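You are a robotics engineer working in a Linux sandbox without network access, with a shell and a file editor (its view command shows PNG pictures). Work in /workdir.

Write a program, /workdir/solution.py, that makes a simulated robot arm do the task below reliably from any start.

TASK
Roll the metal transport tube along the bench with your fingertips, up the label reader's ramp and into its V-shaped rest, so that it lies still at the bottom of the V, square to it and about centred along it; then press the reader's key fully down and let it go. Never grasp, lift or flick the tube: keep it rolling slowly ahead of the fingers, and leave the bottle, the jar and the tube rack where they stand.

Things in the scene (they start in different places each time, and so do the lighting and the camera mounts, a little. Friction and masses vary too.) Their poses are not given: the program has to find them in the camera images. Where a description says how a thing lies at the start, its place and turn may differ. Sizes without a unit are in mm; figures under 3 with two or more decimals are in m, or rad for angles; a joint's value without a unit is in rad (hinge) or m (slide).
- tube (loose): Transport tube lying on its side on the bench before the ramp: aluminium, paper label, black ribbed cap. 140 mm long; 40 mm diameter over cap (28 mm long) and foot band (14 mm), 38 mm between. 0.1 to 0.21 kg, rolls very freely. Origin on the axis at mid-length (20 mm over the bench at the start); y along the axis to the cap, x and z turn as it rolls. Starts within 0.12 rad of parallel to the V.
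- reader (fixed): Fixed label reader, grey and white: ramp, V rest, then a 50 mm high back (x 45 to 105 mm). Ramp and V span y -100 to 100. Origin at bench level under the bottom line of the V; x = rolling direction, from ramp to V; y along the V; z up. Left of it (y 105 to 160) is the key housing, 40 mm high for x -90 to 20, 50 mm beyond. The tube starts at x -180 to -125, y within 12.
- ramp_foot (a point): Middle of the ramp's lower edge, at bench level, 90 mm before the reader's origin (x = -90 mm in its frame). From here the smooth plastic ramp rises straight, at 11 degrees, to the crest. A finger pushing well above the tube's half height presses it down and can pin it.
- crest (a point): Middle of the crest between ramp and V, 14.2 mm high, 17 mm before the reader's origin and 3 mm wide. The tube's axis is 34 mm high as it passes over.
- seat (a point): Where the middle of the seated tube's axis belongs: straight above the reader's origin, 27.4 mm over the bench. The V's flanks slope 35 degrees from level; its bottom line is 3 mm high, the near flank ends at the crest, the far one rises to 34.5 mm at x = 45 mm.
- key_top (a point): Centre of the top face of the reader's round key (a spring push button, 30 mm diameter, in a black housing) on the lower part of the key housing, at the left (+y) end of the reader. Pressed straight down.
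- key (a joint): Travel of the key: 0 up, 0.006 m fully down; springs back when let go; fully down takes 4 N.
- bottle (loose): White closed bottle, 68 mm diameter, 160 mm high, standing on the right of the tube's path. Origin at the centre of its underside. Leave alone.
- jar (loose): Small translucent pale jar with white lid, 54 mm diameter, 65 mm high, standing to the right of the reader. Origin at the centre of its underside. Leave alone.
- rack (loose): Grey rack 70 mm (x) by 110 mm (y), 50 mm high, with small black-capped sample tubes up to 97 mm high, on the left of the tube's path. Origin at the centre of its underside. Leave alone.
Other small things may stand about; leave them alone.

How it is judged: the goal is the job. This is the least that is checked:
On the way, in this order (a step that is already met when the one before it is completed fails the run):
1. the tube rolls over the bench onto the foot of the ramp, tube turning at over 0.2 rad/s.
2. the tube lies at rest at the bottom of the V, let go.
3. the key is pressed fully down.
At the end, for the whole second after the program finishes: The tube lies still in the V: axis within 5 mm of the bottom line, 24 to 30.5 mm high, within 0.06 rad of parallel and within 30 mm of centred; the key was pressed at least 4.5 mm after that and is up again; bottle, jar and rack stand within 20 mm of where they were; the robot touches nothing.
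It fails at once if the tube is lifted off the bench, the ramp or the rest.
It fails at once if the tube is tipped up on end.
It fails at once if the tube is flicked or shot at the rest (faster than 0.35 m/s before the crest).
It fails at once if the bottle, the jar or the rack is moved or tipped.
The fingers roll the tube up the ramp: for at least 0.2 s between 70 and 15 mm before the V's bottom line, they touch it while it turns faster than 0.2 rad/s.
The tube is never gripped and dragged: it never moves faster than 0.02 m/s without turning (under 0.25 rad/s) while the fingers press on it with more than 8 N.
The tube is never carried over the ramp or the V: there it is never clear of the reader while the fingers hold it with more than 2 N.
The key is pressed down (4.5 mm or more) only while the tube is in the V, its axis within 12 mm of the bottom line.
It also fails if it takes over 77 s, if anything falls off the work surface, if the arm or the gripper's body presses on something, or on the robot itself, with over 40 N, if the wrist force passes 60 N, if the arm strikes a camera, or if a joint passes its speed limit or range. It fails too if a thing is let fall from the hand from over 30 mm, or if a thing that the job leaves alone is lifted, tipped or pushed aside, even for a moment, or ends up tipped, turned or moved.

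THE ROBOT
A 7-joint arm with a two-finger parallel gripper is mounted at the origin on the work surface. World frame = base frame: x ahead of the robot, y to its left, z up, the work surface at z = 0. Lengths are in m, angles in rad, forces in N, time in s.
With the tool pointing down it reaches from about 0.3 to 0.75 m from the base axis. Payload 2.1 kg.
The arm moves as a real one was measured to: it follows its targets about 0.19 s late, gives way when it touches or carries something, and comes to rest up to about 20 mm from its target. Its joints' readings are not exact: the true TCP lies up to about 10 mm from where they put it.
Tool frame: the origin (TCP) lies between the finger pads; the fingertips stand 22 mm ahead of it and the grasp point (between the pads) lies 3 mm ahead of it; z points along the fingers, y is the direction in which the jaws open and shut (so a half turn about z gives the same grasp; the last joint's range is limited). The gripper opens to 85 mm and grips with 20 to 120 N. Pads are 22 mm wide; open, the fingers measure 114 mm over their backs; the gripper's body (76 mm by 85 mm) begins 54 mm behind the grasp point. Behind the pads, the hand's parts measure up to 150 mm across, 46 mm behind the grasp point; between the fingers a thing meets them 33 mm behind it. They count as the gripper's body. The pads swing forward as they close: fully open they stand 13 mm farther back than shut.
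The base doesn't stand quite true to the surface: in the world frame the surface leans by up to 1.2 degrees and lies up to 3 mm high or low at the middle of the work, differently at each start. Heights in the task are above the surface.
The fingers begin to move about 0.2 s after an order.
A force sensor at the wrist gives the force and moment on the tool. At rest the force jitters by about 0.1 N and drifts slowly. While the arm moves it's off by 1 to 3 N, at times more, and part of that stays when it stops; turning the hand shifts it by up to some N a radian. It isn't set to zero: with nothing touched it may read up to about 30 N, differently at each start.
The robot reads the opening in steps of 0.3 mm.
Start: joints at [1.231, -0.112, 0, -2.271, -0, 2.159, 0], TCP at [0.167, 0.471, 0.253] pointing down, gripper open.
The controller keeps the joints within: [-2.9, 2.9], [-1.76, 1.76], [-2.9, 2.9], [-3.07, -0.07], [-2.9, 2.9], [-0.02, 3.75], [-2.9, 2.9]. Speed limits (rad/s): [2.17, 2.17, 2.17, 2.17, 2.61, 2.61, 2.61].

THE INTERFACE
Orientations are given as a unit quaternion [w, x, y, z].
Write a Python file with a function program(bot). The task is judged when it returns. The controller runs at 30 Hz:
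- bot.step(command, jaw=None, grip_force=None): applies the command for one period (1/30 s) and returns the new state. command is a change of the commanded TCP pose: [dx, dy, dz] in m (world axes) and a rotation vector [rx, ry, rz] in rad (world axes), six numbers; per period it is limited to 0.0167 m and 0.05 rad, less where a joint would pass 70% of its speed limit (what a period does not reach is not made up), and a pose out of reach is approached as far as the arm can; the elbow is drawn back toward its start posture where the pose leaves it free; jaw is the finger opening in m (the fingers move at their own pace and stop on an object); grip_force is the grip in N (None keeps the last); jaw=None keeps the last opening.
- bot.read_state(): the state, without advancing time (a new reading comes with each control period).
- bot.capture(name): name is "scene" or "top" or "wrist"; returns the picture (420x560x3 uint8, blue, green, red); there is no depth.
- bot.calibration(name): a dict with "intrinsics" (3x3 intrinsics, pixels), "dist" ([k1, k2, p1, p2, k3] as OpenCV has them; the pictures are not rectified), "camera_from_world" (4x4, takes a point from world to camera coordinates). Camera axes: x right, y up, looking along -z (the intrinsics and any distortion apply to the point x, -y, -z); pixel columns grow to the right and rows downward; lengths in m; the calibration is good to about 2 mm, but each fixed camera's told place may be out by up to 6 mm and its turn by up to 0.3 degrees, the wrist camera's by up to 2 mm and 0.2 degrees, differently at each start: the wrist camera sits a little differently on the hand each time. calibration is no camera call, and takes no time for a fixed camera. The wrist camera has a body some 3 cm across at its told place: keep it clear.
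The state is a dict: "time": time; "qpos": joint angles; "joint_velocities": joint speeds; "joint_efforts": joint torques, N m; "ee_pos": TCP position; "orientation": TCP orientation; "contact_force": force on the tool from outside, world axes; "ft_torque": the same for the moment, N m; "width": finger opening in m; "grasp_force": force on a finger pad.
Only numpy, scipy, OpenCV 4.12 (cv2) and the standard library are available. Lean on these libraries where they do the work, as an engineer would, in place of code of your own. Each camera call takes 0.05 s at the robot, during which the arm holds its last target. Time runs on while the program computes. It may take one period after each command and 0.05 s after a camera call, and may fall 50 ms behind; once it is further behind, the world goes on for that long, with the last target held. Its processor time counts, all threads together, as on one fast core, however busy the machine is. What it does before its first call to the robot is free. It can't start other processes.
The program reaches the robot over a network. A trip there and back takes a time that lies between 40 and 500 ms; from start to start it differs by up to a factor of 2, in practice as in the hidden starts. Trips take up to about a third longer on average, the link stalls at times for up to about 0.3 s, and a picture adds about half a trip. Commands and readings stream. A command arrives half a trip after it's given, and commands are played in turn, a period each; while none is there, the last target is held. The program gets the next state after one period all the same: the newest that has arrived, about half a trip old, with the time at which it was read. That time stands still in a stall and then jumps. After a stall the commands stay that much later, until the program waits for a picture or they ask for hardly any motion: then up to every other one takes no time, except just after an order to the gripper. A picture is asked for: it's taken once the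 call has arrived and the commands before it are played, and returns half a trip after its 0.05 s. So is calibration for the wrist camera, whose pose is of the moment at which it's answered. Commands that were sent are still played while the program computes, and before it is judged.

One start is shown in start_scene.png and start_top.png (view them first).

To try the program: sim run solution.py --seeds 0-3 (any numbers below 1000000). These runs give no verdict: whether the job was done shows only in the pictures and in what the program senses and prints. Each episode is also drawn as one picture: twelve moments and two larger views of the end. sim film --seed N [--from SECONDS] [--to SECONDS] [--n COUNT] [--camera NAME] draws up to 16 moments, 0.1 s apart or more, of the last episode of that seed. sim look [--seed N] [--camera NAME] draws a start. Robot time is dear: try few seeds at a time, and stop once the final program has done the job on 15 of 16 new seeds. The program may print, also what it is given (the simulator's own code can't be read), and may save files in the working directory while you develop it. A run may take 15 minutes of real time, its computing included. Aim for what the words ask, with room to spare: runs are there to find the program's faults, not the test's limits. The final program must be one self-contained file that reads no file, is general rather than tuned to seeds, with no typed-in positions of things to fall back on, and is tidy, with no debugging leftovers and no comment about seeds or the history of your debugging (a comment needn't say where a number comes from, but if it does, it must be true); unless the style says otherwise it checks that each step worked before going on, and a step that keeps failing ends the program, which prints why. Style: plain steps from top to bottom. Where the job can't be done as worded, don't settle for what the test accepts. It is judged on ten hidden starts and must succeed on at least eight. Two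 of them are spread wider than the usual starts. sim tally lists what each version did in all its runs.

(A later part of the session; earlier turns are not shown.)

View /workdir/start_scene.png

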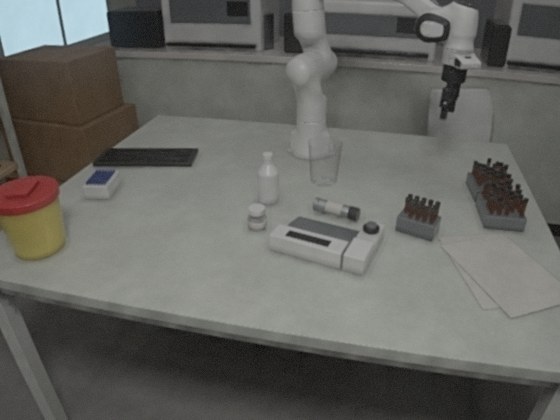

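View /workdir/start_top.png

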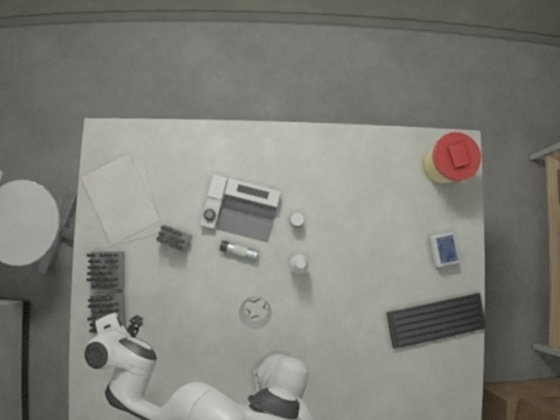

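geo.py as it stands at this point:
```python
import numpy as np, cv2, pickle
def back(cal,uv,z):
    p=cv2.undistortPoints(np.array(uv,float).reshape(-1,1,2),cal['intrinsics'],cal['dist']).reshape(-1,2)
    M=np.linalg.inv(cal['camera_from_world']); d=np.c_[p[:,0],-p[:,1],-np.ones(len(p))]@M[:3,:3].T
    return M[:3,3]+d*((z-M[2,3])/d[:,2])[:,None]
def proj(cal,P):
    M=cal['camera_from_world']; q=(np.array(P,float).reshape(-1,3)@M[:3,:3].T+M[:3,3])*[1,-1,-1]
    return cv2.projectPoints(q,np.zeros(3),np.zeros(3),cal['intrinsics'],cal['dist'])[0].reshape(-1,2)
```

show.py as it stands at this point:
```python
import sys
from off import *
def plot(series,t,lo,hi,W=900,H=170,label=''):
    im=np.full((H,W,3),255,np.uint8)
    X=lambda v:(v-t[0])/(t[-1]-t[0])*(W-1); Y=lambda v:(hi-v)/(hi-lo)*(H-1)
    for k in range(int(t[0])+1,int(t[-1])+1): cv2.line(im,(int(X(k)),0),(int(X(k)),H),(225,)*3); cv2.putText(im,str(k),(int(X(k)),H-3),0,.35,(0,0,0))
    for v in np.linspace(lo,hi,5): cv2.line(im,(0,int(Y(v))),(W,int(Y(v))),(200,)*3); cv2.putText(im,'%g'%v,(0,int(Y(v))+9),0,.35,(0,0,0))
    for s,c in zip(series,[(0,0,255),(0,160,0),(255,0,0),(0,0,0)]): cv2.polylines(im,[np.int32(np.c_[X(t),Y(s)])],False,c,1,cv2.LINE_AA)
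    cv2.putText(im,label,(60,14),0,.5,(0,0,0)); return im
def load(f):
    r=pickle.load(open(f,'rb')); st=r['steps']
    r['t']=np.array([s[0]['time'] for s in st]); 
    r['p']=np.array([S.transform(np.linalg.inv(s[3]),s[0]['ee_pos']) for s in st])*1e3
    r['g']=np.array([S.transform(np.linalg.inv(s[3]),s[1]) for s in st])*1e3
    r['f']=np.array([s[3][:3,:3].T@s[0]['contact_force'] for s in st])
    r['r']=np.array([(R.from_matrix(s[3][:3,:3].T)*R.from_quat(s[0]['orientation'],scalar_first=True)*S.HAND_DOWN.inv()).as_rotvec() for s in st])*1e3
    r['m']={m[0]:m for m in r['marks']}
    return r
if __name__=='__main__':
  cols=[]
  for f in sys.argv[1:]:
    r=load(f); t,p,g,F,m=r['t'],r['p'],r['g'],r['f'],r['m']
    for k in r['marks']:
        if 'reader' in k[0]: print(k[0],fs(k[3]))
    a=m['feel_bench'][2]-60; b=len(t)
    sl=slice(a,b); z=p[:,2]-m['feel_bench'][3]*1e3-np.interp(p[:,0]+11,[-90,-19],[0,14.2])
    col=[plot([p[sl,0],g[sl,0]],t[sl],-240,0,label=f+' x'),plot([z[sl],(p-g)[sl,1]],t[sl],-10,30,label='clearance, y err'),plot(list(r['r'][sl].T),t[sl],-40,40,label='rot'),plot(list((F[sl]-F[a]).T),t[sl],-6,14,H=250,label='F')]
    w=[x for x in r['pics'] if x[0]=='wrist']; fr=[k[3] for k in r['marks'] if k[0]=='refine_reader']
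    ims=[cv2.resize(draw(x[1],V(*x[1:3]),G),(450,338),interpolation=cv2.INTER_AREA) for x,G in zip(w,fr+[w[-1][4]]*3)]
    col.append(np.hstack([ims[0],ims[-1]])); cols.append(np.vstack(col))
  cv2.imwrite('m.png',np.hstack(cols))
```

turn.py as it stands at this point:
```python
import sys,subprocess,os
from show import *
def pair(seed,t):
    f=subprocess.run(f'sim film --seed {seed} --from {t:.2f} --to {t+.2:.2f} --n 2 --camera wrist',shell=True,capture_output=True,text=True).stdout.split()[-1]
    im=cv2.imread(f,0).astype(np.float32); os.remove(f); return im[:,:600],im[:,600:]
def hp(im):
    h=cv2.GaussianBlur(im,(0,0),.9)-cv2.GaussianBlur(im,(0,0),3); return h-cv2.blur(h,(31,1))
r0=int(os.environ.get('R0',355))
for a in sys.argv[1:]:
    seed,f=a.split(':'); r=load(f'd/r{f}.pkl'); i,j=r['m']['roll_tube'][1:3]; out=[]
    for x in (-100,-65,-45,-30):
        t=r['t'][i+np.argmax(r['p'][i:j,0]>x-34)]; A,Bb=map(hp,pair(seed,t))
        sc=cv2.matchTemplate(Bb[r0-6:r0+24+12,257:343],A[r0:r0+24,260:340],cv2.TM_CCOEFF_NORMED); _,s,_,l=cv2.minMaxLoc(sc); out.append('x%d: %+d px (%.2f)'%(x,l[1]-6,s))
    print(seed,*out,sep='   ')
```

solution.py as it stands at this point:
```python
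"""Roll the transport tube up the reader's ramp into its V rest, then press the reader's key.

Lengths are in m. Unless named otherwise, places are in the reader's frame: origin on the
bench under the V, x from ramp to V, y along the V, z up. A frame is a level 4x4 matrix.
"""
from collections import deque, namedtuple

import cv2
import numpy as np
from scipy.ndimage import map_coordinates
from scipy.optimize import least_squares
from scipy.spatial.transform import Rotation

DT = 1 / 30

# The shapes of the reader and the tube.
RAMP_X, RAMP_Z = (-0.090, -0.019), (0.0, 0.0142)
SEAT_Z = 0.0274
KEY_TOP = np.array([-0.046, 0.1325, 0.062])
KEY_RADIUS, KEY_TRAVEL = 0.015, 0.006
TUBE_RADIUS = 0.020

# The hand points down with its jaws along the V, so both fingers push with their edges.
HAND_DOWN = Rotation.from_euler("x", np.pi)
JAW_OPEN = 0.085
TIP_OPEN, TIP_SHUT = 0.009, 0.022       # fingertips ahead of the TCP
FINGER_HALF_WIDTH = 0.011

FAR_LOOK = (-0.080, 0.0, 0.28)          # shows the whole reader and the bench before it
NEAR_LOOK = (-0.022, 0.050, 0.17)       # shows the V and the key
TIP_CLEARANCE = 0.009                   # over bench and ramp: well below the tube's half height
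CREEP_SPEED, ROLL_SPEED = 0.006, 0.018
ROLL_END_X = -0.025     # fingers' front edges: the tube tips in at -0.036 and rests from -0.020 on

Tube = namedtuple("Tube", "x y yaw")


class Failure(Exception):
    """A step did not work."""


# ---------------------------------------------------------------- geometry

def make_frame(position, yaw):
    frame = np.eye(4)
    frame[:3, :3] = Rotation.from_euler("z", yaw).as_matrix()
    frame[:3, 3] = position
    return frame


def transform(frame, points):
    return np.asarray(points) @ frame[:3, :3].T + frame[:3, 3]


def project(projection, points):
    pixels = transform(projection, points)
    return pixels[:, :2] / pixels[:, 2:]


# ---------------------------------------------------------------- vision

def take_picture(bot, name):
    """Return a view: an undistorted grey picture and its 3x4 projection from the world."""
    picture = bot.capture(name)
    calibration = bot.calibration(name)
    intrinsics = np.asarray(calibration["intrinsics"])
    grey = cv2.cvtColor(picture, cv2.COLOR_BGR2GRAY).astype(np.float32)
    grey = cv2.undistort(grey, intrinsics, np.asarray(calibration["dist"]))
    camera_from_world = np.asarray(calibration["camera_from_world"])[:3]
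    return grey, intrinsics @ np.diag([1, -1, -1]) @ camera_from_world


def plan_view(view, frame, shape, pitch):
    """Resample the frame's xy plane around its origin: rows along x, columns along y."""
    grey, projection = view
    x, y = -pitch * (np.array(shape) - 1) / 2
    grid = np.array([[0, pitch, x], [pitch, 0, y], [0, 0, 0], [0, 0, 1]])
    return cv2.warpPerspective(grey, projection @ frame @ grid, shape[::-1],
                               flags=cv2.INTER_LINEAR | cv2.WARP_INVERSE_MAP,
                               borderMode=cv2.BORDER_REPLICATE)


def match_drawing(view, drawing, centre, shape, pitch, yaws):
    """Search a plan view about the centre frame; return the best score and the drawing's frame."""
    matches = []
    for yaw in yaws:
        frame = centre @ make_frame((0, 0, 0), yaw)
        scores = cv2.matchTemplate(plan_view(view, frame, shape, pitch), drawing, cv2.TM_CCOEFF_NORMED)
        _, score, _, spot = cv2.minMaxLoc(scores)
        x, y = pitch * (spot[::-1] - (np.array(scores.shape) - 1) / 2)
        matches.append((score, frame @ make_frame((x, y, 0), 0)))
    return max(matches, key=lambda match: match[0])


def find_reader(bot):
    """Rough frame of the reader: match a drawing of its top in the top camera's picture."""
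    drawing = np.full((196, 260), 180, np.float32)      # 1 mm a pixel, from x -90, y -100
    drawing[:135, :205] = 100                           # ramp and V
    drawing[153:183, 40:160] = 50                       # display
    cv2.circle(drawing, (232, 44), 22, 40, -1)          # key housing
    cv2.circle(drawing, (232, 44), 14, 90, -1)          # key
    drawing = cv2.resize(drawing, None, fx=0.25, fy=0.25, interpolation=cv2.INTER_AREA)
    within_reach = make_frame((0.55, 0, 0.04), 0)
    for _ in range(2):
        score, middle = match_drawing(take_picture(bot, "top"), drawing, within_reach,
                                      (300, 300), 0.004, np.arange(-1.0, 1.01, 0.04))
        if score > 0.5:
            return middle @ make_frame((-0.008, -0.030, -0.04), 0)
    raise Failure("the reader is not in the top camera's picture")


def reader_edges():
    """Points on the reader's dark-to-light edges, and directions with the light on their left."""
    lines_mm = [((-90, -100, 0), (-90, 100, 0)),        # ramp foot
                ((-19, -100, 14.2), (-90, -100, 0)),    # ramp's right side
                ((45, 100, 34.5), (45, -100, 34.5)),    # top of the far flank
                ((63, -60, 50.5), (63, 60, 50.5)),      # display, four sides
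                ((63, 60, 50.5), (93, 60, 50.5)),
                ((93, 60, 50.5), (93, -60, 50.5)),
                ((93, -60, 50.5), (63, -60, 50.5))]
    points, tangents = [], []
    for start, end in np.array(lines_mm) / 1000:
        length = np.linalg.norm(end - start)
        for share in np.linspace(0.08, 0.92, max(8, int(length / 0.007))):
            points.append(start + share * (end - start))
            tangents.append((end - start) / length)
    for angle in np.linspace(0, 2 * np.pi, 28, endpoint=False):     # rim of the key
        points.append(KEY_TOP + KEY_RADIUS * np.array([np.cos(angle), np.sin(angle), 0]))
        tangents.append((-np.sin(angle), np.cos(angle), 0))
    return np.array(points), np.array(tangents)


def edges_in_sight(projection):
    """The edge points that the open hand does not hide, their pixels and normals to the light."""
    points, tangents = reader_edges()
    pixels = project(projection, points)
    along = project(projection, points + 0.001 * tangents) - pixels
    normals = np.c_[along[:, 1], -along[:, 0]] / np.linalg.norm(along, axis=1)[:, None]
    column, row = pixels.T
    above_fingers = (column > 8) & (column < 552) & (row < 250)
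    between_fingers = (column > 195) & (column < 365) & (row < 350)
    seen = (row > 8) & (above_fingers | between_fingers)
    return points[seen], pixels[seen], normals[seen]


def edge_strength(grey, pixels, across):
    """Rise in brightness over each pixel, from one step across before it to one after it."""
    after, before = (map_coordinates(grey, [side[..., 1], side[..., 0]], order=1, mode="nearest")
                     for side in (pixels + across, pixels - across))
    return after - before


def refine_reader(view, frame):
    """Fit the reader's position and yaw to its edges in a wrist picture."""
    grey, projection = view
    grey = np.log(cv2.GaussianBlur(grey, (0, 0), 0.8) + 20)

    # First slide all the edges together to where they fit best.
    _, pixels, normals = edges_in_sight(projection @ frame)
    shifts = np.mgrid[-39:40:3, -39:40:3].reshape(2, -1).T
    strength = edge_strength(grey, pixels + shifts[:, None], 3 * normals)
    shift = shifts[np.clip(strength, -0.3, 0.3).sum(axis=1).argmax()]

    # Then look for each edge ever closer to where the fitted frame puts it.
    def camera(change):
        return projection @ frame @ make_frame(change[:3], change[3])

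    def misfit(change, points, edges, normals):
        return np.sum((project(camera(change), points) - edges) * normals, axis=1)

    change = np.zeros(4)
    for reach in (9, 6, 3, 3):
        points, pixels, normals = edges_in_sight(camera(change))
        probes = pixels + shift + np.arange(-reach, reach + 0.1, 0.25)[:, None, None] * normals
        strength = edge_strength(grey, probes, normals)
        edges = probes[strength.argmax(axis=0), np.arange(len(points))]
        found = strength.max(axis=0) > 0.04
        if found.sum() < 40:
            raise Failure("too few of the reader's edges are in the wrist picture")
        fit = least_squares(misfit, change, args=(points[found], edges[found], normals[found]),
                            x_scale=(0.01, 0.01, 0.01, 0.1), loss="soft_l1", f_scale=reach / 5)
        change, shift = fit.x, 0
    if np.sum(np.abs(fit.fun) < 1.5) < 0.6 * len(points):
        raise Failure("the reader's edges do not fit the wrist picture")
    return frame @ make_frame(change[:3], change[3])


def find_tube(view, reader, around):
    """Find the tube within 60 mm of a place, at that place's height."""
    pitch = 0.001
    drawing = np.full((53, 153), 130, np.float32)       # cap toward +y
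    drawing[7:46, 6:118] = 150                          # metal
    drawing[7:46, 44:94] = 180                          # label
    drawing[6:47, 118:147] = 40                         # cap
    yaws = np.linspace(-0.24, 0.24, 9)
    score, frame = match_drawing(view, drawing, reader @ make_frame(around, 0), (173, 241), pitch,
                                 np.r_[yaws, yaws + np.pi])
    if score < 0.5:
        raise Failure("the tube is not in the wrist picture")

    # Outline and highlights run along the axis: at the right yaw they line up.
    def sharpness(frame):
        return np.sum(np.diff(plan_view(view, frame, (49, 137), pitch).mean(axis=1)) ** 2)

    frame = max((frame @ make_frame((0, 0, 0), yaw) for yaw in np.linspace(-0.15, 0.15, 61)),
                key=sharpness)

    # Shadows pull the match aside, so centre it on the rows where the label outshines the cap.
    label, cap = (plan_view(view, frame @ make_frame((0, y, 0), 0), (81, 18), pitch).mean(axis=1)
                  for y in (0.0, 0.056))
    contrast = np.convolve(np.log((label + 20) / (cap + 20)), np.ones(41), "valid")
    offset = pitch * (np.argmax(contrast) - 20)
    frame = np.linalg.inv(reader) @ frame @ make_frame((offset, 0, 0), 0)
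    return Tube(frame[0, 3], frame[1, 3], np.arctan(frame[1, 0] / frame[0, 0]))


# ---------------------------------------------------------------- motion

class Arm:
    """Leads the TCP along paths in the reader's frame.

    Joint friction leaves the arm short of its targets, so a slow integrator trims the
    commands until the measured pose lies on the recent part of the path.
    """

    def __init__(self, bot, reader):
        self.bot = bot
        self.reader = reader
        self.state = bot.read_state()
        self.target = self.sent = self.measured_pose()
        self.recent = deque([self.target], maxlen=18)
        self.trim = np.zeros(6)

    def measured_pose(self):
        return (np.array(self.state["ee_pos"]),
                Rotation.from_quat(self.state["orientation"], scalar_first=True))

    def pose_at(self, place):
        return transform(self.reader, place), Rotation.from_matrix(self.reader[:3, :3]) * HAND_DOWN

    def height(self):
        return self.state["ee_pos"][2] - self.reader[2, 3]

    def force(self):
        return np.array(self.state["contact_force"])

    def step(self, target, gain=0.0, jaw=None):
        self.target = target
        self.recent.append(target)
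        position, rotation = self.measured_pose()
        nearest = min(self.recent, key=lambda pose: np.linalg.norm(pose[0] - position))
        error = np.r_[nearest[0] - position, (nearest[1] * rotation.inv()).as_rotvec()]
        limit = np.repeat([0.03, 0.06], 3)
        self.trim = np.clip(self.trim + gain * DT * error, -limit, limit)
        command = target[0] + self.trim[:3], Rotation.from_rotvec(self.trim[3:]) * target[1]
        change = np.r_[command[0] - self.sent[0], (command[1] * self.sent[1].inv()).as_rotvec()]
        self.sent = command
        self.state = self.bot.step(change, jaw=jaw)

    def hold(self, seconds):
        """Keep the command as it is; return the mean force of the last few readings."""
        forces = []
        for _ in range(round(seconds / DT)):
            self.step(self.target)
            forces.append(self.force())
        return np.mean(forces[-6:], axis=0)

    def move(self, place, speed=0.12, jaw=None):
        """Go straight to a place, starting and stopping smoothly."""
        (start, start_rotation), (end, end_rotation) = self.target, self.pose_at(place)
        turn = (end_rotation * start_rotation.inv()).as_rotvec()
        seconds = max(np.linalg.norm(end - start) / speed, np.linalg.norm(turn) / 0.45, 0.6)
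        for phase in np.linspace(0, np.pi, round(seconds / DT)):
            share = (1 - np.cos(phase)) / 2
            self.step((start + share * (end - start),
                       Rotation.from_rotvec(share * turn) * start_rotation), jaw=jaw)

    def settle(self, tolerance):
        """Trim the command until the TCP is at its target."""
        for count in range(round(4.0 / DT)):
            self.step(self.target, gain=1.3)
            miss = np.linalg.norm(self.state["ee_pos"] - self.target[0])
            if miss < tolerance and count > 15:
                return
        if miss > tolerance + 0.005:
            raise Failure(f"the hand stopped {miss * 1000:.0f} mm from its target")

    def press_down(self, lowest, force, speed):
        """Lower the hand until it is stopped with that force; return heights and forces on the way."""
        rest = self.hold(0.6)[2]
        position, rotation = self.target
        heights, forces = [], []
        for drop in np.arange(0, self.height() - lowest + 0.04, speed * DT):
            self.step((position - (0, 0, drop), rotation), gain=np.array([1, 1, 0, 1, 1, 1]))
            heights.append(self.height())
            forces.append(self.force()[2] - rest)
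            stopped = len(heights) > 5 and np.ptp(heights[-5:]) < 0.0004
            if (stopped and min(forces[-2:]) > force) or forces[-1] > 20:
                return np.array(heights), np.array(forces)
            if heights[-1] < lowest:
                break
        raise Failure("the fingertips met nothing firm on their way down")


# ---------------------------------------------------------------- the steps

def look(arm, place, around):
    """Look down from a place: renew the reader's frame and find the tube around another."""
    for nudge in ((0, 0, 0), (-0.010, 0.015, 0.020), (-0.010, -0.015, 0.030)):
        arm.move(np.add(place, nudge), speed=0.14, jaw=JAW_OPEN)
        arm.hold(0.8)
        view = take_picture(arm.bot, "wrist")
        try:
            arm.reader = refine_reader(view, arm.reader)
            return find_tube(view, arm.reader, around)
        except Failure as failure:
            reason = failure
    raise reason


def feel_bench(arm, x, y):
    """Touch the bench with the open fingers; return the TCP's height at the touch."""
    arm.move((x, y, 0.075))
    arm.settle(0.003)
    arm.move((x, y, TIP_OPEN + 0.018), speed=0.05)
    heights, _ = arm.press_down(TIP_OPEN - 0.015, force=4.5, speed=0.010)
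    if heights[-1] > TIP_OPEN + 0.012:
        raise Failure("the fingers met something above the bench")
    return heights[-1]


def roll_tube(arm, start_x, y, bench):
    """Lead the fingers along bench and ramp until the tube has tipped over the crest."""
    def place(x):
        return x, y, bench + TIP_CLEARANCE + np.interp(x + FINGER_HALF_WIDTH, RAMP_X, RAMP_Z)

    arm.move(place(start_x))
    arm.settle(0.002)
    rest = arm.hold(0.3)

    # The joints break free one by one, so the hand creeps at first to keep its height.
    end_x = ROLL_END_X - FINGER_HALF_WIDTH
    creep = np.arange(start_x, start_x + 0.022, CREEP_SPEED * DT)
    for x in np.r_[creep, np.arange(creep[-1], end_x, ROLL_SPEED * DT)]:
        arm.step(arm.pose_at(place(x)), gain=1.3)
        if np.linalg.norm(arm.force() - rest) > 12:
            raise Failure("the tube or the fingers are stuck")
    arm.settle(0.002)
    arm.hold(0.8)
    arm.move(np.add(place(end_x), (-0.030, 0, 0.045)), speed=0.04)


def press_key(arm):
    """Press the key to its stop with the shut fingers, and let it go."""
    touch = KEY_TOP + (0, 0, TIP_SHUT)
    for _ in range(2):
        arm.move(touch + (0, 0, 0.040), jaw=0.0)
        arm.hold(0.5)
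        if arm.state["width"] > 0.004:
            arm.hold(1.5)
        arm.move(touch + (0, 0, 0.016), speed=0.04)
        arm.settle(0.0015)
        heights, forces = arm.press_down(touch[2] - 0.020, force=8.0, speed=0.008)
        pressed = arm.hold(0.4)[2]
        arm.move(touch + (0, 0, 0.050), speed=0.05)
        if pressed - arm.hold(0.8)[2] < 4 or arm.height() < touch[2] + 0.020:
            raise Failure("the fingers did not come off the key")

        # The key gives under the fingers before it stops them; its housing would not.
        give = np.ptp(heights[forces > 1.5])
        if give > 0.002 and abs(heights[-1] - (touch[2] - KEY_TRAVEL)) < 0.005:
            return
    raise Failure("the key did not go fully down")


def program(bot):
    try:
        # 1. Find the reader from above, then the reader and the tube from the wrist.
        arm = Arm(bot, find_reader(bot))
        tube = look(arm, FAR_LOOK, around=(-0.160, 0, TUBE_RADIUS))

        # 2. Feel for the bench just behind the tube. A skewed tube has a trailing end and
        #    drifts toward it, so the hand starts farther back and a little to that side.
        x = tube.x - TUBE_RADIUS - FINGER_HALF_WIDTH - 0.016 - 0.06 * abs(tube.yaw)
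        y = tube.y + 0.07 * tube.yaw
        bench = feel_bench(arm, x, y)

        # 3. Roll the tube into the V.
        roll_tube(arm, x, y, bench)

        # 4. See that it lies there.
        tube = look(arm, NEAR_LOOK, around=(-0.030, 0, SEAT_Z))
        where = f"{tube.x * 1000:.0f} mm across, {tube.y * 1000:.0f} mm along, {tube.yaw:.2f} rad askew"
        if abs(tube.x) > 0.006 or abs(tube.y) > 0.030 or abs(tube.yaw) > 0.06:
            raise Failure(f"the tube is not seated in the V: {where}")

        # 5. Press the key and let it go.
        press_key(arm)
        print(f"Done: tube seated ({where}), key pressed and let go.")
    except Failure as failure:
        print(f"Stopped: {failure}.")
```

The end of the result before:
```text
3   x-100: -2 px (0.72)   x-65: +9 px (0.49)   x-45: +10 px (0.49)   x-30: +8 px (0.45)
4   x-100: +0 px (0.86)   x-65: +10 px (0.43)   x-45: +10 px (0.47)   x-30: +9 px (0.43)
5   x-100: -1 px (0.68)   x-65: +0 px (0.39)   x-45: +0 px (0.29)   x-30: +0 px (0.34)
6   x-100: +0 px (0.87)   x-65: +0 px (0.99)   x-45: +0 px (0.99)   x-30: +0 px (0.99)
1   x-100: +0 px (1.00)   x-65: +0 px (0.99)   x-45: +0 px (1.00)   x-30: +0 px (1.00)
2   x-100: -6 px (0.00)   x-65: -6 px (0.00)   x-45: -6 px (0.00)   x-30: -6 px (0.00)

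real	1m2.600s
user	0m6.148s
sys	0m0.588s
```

```bash
cd /workdir; cat > mu.py <<'E'
import sys,glob
from show import *
for f in sys.argv[1:] or sorted(glob.glob('d/r*.pkl'),key=__import__('os').path.getmtime):
    r=load(f); a,b=r['m']['roll_tube'][1:3]; p=r['p'][a:b]; F=r['f'][a:b]; e=np.argmax(p[:,0]); ok=np.arange(len(p))<e
    f0=F[ok&(p[:,0]>-160)&(p[:,0]<-135)].mean(0); d=F[ok&(p[:,0]>-100)&(p[:,0]<-65)].mean(0)-f0
    x,z=-d[0],d[2]; mg=(x*.982-1.191*z)/.191
    print(f,np.round(d*100),'ratio %.2f mg %.2f  mu_ground_used %.2f'%(z/x,mg,z/(mg*.982+z*.982+x*.191)))
E
python mu.py
```

```text
d/r028_192.pkl [-47.  -9.  29.] ratio 0.61 mg 0.64  mu_ground_used 0.29
d/r808_611.pkl [-76.   1.  27.] ratio 0.35 mg 2.21  mu_ground_used 0.10
d/r447_712.pkl [-100.   -0.   60.] ratio 0.60 mg 1.37  mu_ground_used 0.28
d/r364_582.pkl [-168.   -0.  128.] ratio 0.76 mg 0.66  mu_ground_used 0.58
d/r804_962.pkl [-75.  -2.  38.] ratio 0.51 mg 1.47  mu_ground_used 0.20
d/r675_144.pkl [-77.  -9.  27.] ratio 0.36 mg 2.26  mu_ground_used 0.10
d/r818_346.pkl [-110.  -18.   58.] ratio 0.52 mg 2.07  mu_ground_used 0.21
```

```bash
cd /workdir; cat > k.py <<'E'
from geo import *
np.set_printoptions(precision=3,suppress=True)
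o=pickle.load(open('d/p0.pkl','rb')); q=o['top'][2]['qpos']; T=np.eye(4)
for (a,d,al),th in zip([(0,.333,0),(0,0,-1),(0,.316,1),(.0825,0,1),(-.0825,.384,-1),(0,0,1),(.088,0,1)],q):
    al*=np.pi/2;c,s,ca,sa=np.cos(th),np.sin(th),np.cos(al),np.sin(al)
    T=T@np.array([[c,-s,0,a],[s*ca,c*ca,-sa,-d*sa],[s*sa,c*sa,ca,d*ca],[0,0,0,1]])
print('wrist axis to TCP',np.linalg.norm(T[:3,3]-o['top'][2]['ee_pos']))
im=cv2.resize(o['scene'][0],None,fx=6,fy=6,interpolation=cv2.INTER_CUBIC); im=cv2.convertScaleAbs(im,alpha=2.5,beta=-200)
for b in ((.24,.086),(.25,-.196)):
  for z in (0,.1,.15,.2):
    for u in proj(o['scene'][1],[(b[0]+.05*np.cos(a),b[1]+.05*np.sin(a),z) for a in np.linspace(0,6.28,16)]): cv2.circle(im,tuple(np.int32(u*6+2.5)),2,(0,0,255),-1)
cv2.imwrite('m.png',im[600:1200,1200:2300])
E
python k.py
```

View /workdir/m.png

```text
wrist axis to TCP 0.2583999999999999
```

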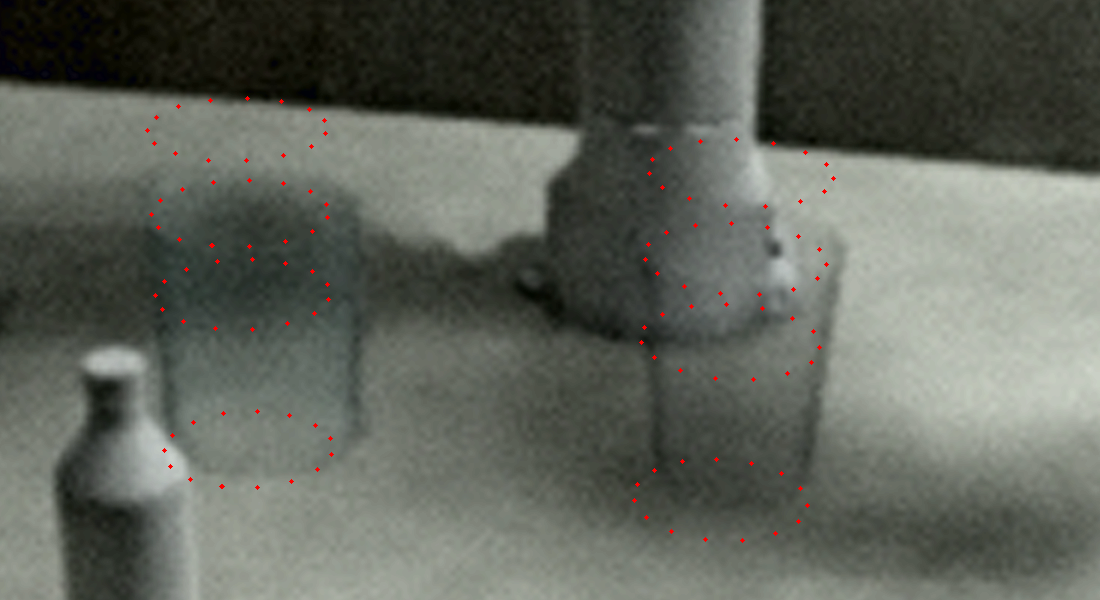

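```bash
cd /workdir; python - <<'E'
s=open('solution.py').read()
def rep(a,b):
    global s
    assert s.count(a)==1,a
    s=s.replace(a,b)
a=s.index('TIP_CLEARANCE = '); b=s.index('Tube = namedtuple')
s=s[:a]+'''TIP_CLEARANCE = 0.007                   # over bench and ramp: well below the tube's half height
CREEP_SPEED, ROLL_SPEED = 0.007, 0.018

# Upright fingers can jam the tube against the ramp so that it skids. Leaning back, they push
# it from below and it turns. They lean late, because leaning swings the camera out behind.
LEAN = 0.40
LEAN_X = -0.152
ROLL_END_X = -0.039     # of the TCP: the tube tips in at -0.046 and would be met again at -0.032

'''+s[b:]
rep('''    def pose_at(self, place):
        return transform(self.reader, place), Rotation.from_matrix(self.reader[:3, :3]) * HAND_DOWN
''','''    def pose_at(self, place, lean):
        rotation = Rotation.from_matrix(self.reader[:3, :3]) * Rotation.from_euler("y", -lean) * HAND_DOWN
        return transform(self.reader, place), rotation
''')
rep('''        position, rotation = self.measured_pose()
        nearest = min(self.recent, key=lambda pose: np.linalg.norm(pose[0] - position))
        error = np.r_[nearest[0] - position, (nearest[1] * rotation.inv()).as_rotvec()]
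''','''        measured = self.measured_pose()
        error = min((pose_change(measured, pose) for pose in self.recent),
                    key=lambda change: np.linalg.norm(change * np.repeat([1, 0.1], 3)))
''')
rep('''        change = np.r_[command[0] - self.sent[0], (command[1] * self.sent[1].inv()).as_rotvec()]
        self.sent = command
        self.state = self.bot.step(change, jaw=jaw)
''','''        self.state = self.bot.step(pose_change(self.sent, command), jaw=jaw)
        self.sent = command
''')
rep('''def project(projection''','''def pose_change(start, end):
    """Shift and rotation vector from one (position, rotation) pose to another."""
    return np.r_[end[0] - start[0], (end[1] * start[1].inv()).as_rotvec()]


def project(projection''')
a=s.index('    def move(self'); b=s.index('    def settle')
s=s[:a]+'''    def move(self, place, speed=0.12, lean=0.0, turn_speed=0.3, gain=0.0, jaw=None):
        """Go straight to a place, starting and stopping smoothly."""
        position, rotation = self.target
        shift, turn = np.split(pose_change(self.target, self.pose_at(place, lean)), 2)
        seconds = max(np.linalg.norm(shift) / speed, np.linalg.norm(turn) / turn_speed, 0.6)
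        for phase in np.linspace(0, np.pi, round(seconds / DT)):
            share = (1 - np.cos(phase)) / 2
            self.step((position + share * shift, Rotation.from_rotvec(share * turn) * rotation), gain, jaw)

'''+s[b:]
rep("self.step(self.target, gain=1.3)","self.step(self.target, TRIM_GAIN)")
rep("DT = 1 / 30\n","DT = 1 / 30\nTRIM_GAIN = 1.3         # per second\n")
a=s.index('def feel_bench'); b=s.index('def press_key')
s=s[:a]+'''def feel_bench(arm, x, y):
    """Touch the bench with the open fingers; return the point touched."""
    arm.move((x, y, 0.075))
    arm.settle(0.003)
    arm.move((x, y, TIP_OPEN + 0.020), speed=0.05)
    heights, _ = arm.press_down(TIP_OPEN - 0.016, force=4.5, speed=0.010)
    if heights[-1] > TIP_OPEN + 0.013:
        raise Failure("the fingers met something above the bench")
    return x, y, heights[-1] - TIP_OPEN


def skimming(bench, x, lean, clearance=TIP_CLEARANCE):
    """The TCP's place at x with the fingertips' rear edges just clear of bench and ramp."""
    bench_x, y, bench_z = bench
    edge_x = x + TIP_OPEN * np.sin(lean) - FINGER_HALF_WIDTH * np.cos(lean)
    surface = np.interp(edge_x, (bench_x, 0), (bench_z, 0)) + np.interp(edge_x, RAMP_X, RAMP_Z)
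    return x, y, surface + clearance + TIP_OPEN * np.cos(lean) + FINGER_HALF_WIDTH * np.sin(lean)


def roll_tube(arm, bench, start_x, end_x, lean):
    """Skim forward from one x to another with the tube rolling ahead of the fingers."""
    arm.move(skimming(bench, start_x, lean), lean=lean)
    arm.settle(0.002)
    rest = arm.hold(0.3)
    x = start_x
    while x < end_x:
        # The joints break free one by one, so the hand creeps at first to keep its height.
        x += DT * (CREEP_SPEED if x < start_x + 0.022 else ROLL_SPEED)
        arm.step(arm.pose_at(skimming(bench, x, lean), lean), TRIM_GAIN)
        if np.linalg.norm(arm.force() - rest) > 12:
            raise Failure("the tube or the fingers are stuck")
    arm.settle(0.002)


'''+s[b:]
a=s.index('        # 3. Roll the tube'); b=s.index('        tube = look(arm, NEAR')
s=s[:a]+'''        # 3. Roll the tube along the bench, and lean the hand back before the ramp.
        lean_x = max(x, LEAN_X)
        roll_tube(arm, bench, x, lean_x, lean=0.0)
        arm.move(skimming(bench, lean_x, LEAN, clearance=0.010), lean=LEAN, turn_speed=0.13, gain=TRIM_GAIN)

        # 4. Roll it up the ramp and over the crest, let it settle, and draw the fingers back.
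        roll_tube(arm, bench, lean_x, ROLL_END_X, LEAN)
        arm.hold(0.6)
        arm.move(skimming(bench, ROLL_END_X - 0.030, LEAN, clearance=0.050), speed=0.04, lean=LEAN)

        # 5. See that it lies in the V.
'''+s[b:]
rep("# 5. Press the key","# 6. Press the key")
open('solution.py','w').write(s)

t=open('show.py').read()
t=t.replace("z=p[:,2]-m['feel_bench'][3]*1e3-np.interp(p[:,0]+11,[-90,-19],[0,14.2])","z=r['clr']").replace("list(r['r'][sl].T),t[sl],-40,40","list(r['r'][sl].T),t[sl],-450,50")
t=t.replace("    return r\n","    if 'feel_bench' in r['m']: r['clr']=np.array([p[2]-1e3*S.skimming(r['m']['feel_bench'][3],p[0]/1e3,max(0,-q[1]/1e3),0)[2] for p,q in zip(r['p'],r['r'])])\n    return r\n")
open('show.py','w').write(t)
t=open('stat.py_').read()
t=t.replace("(p[:,2]-m['feel_bench'][3]*1e3-np.interp(p[:,0]+11,[-90,-19],[0,14.2]))[s:","r['clr'][a:b][s:").replace("m['feel_bench'][3]*1e3","m['feel_bench'][3][2]*1e3").replace(",0]+11",",0]").replace("front","end")
t=t.replace("f0=F[end:end+25].mean(0)","f0=F[(p[:,0]<-132)][-45:].mean(0)").replace("np.round(F[ramp].mean(0)-f0,2)[[0,2]]","np.round(10*(F[ramp].mean(0)-f0))[[0,2]],'Fend',np.round(10*(F[-8:].mean(0)-f0))[[0,2]]")
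open('stat.py_','w').write(t)
E
mkdir d/old; mv d/r*.pkl d/old; cat solution.py wrap.txt > dev.py; sim run dev.py --seeds 5-6; python show.py d/r804_962.pkl d/r364_582.pkl >/dev/null;  python stat.py_ d/r804_962.pkl d/r364_582.pkl; sim film --seed 6 --from 20 --to 36 --n 16 --camera wrist;  sim film --seed 5 --from 24 --to 27 --n 2 --camera scene
```

View /workdir/m.png

```text
seed 5: ran (55.48 s, 0.08 s of it while the program computed)
  peaks (forces smoothed over 0.04 s; joint_speed as a share of its limit): {'wrist_N': 10.74, 'joint_speed': 0.44}
  printed:
    Done: tube seated (0 mm across, -14 mm along, -0.01 rad askew), key pressed and let go.
    d/r804_962.pkl
seed 6: ran (52.4 s, 0.13 s of it while the program computed)
  peaks (forces smoothed over 0.04 s; joint_speed as a share of its limit): {'wrist_N': 11.66, 'joint_speed': 0.44}
  printed:
    Done: tube seated (-0 mm across, 4 mm along, -0.01 rad askew), key pressed and let go.
    d/r364_582.pkl
seed 5 drawn, picture: /workdir/pics/film_13_5.png
seed 6 drawn, picture: /workdir/pics/film_13_6.png
2 run
r804_962 pics 3 tube [-176.8   -1.  -105. ] -> [  0. -14.  -5.] bench 1.8 clr 6.7..8.7 end -39.0 release -50.9 vmax 23 Framp [-5. -0.] Fend [ 2. -0.] key n1 bottom 81.5 give 4.7
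r364_582 pics 3 tube [-128.6    6.8  -90. ] -> [ -0.   4. -10.] bench 2.8 clr 6.7..7.9 end -37.2 release -53.5 vmax 24 Framp [-7. -1.] Fend [-0. -0.] key n1 bottom 79.0 give 5.2
picture: /workdir/pics/part_5_6.png
picture: /workdir/pics/part_6_5.png
```

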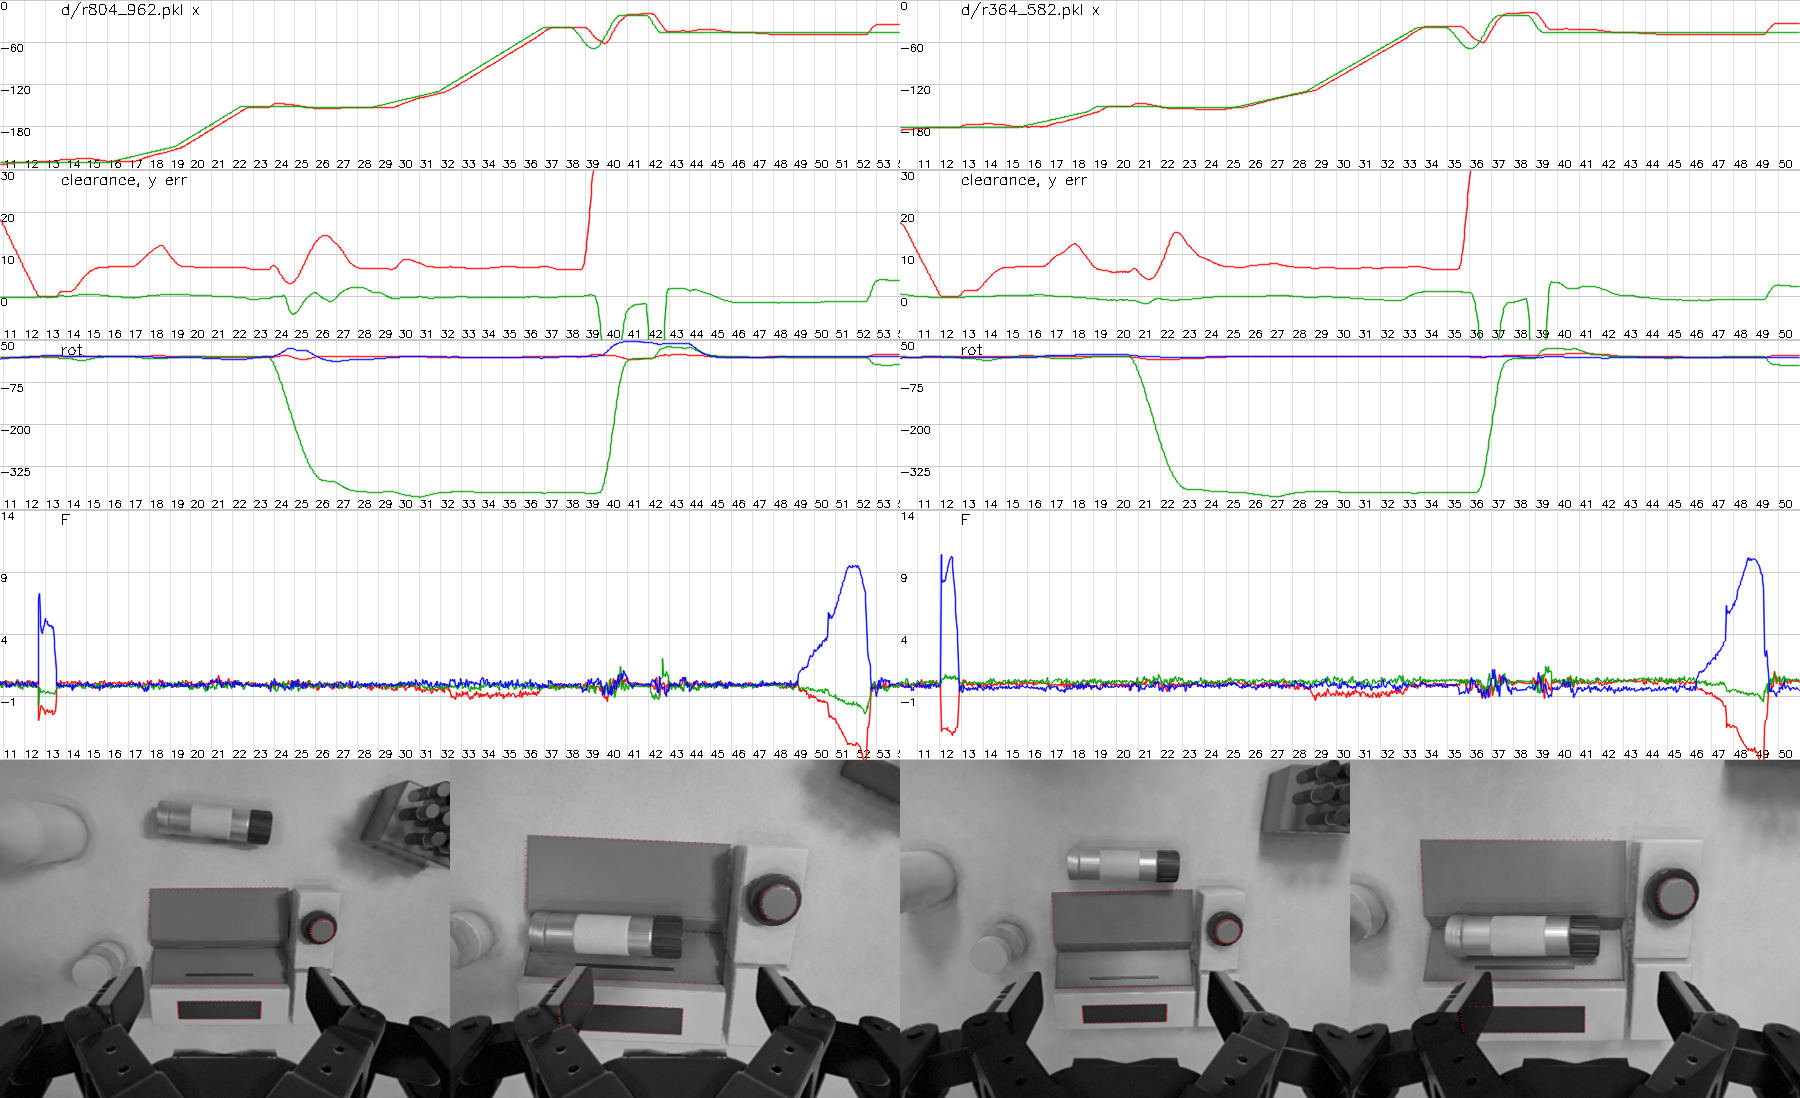

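```bash
cd /workdir; sed -i 's/for x in (-100,-65,-45,-30)/for x in eval(os.environ.get("XS","(-85,-65,-45,-30)"))/; s/>x-34/>x-31/' turn.py; R0=350 python turn.py 6:364_582 5:804_962
```

View /workdir/pics/part_5_6.png

View /workdir/pics/part_6_5.png

```text
6   x-85: +11 px (0.71)   x-65: +11 px (0.73)   x-45: +10 px (0.76)   x-30: +9 px (0.68)
5   x-85: +10 px (0.74)   x-65: +10 px (0.70)   x-45: +10 px (0.72)   x-30: +10 px (0.69)
```

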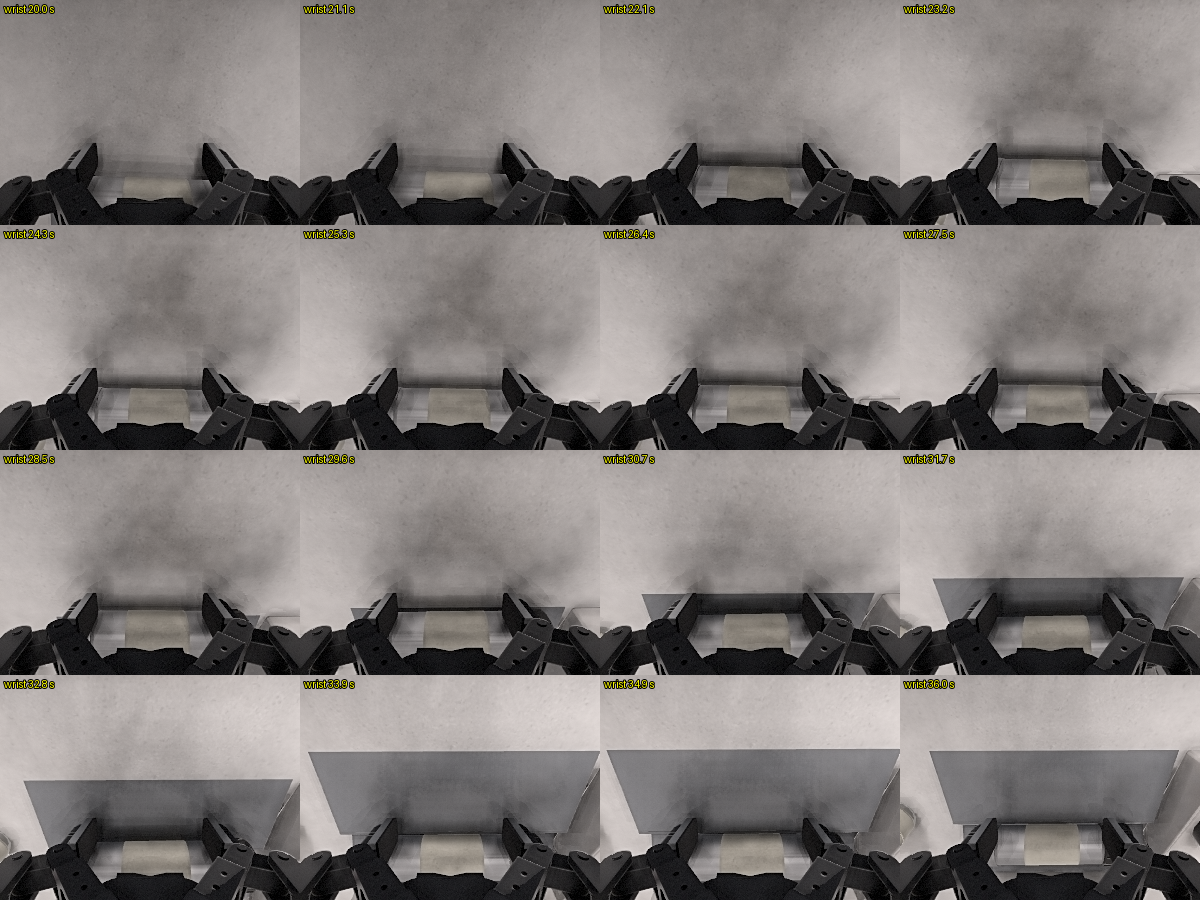

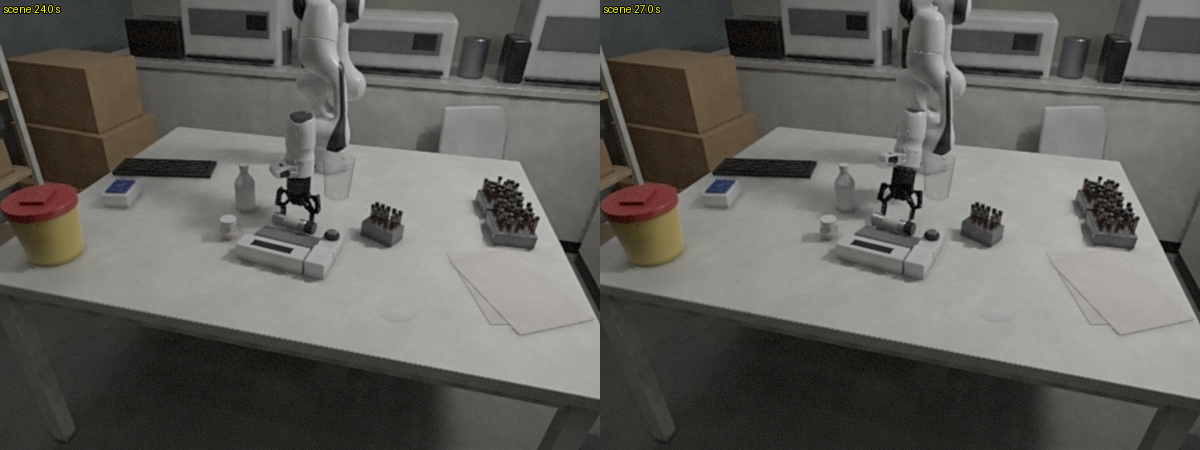

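```bash
cd /workdir; python - <<'E'
s=open('solution.py').read()
def rep(a,b):
    global s
    assert s.count(a)==1,a
    s=s.replace(a,b)
rep("LEAN = 0.40\nLEAN_X = -0.152","LEAN = 0.35\nLEAN_X = -0.148")
rep("tips in at -0.046","tips in at -0.045")
rep('''        arm.hold(0.5)
        if arm.state["width"] > 0.004:
            arm.hold(1.5)
''','''        arm.hold(0.5)
''')
rep('''        arm.settle(0.0015)
''','''        arm.settle(0.0015)
        if arm.state["width"] > 0.004:
            raise Failure("the fingers did not shut")
''')
rep("KEY_TRAVEL)) < 0.005","KEY_TRAVEL)) < 0.007")
rep('f"{tube.x * 1000:.0f} mm across, {tube.y * 1000:.0f} mm along, {tube.yaw:.2f} rad askew"','f"{round(tube.x * 1000)} mm across, {round(tube.y * 1000)} mm along, {tube.yaw:.2f} rad askew"')
open('solution.py','w').write(s)
E
cat > chk.py <<'E'
import sys,subprocess,os,re,cv2,numpy as np
def film(seed,t0,t1,cam):
    f=subprocess.run(f'sim film --seed {seed} --from {t0:.2f} --to {t1:.2f} --n 2 --camera {cam}',shell=True,capture_output=True,text=True).stdout.split()[-1]
    im=cv2.imread(f); os.remove(f); return im[:,:600],im[:,600:]
def hp(im):
    im=cv2.cvtColor(im,6).astype(np.float32); h=cv2.GaussianBlur(im,(0,0),.9)-cv2.GaussianBlur(im,(0,0),3); return h-cv2.blur(h,(31,1))
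r0=352; rows=[]
for seed,T in re.findall(r'seed (\d+): ran \(([\d.]+) s',open(sys.argv[1]).read()):
    T=float(T); out=[]; th=[]
    for d in (22.6,21.4,20.2):
        a,b=film(seed,T-d,T-d+.2,'wrist'); A,B=hp(a),hp(b); th.append(cv2.resize(a,(300,225),interpolation=cv2.INTER_AREA))
        sc=cv2.matchTemplate(B[r0-6:r0+24+14,262:338],A[r0:r0+24,265:335],cv2.TM_CCOEFF_NORMED); _,s,_,l=cv2.minMaxLoc(sc); out.append('%+d px (%.2f)'%(l[1]-6,s))
    print(seed,*out,sep='   ')
    a,b=film(seed,0,T-.05,'scene'); c=lambda i:cv2.resize(i[110:320,200:480],(400,300),interpolation=cv2.INTER_CUBIC)
    w=film(seed,T-14.6,T-.05,'wrist')[0]
    rows.append(np.hstack([np.pad(np.hstack([th[0],th[2]]),((0,75),(0,0),(0,0))),cv2.resize(w,(400,300),interpolation=cv2.INTER_AREA),c(a),c(b)])); cv2.putText(rows[-1],'seed '+seed,(5,270),0,1,(0,255,255))
cv2.imwrite('m.png',np.vstack(rows))
E
sim run solution.py --seeds 100-103 | tee o1.txt; python chk.py o1.txt
```

View /workdir/m.png

```text
seed 100: ran (53.53 s, 0.1 s of it while the program computed)
  peaks (forces smoothed over 0.04 s; joint_speed as a share of its limit): {'wrist_N': 10.7, 'joint_speed': 0.44}
  printed:
    Done: tube seated (0 mm across, 15 mm along, -0.02 rad askew), key pressed and let go.
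seed 101: ran (57.12 s, 0.07 s of it while the program computed)
  peaks (forces smoothed over 0.04 s; joint_speed as a share of its limit): {'wrist_N': 10.74, 'joint_speed': 0.45}
  printed:
    Done: tube seated (-1 mm across, 9 mm along, -0.01 rad askew), key pressed and let go.
seed 102: ran (54.53 s, 0.08 s of it while the program computed)
  peaks (forces smoothed over 0.04 s; joint_speed as a share of its limit): {'wrist_N': 10.03, 'joint_speed': 0.45}
  printed:
    Done: tube seated (0 mm across, 3 mm along, 0.00 rad askew), key pressed and let go.
seed 103: ran (57.87 s, 0.07 s of it while the program computed)
  peaks (forces smoothed over 0.04 s; joint_speed as a share of its limit): {'wrist_N': 10.12, 'joint_speed': 0.39}
  printed:
    Done: tube seated (-1 mm across, -4 mm along, -0.01 rad askew), key pressed and let go.
seed 100 drawn, picture: /workdir/pics/film_17_100.png
seed 101 drawn, picture: /workdir/pics/film_17_101.png
seed 102 drawn, picture: /workdir/pics/film_17_102.png
seed 103 drawn, picture: /workdir/pics/film_17_103.png
4 run
100   +10 px (0.65)   +9 px (0.61)   +9 px (0.56)
101   +11 px (0.72)   +10 px (0.69)   +10 px (0.66)
102   +10 px (0.56)   +0 px (0.92)   +0 px (0.97)
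103   +0 px (0.98)   +1 px (0.91)   +0 px (0.94)
```

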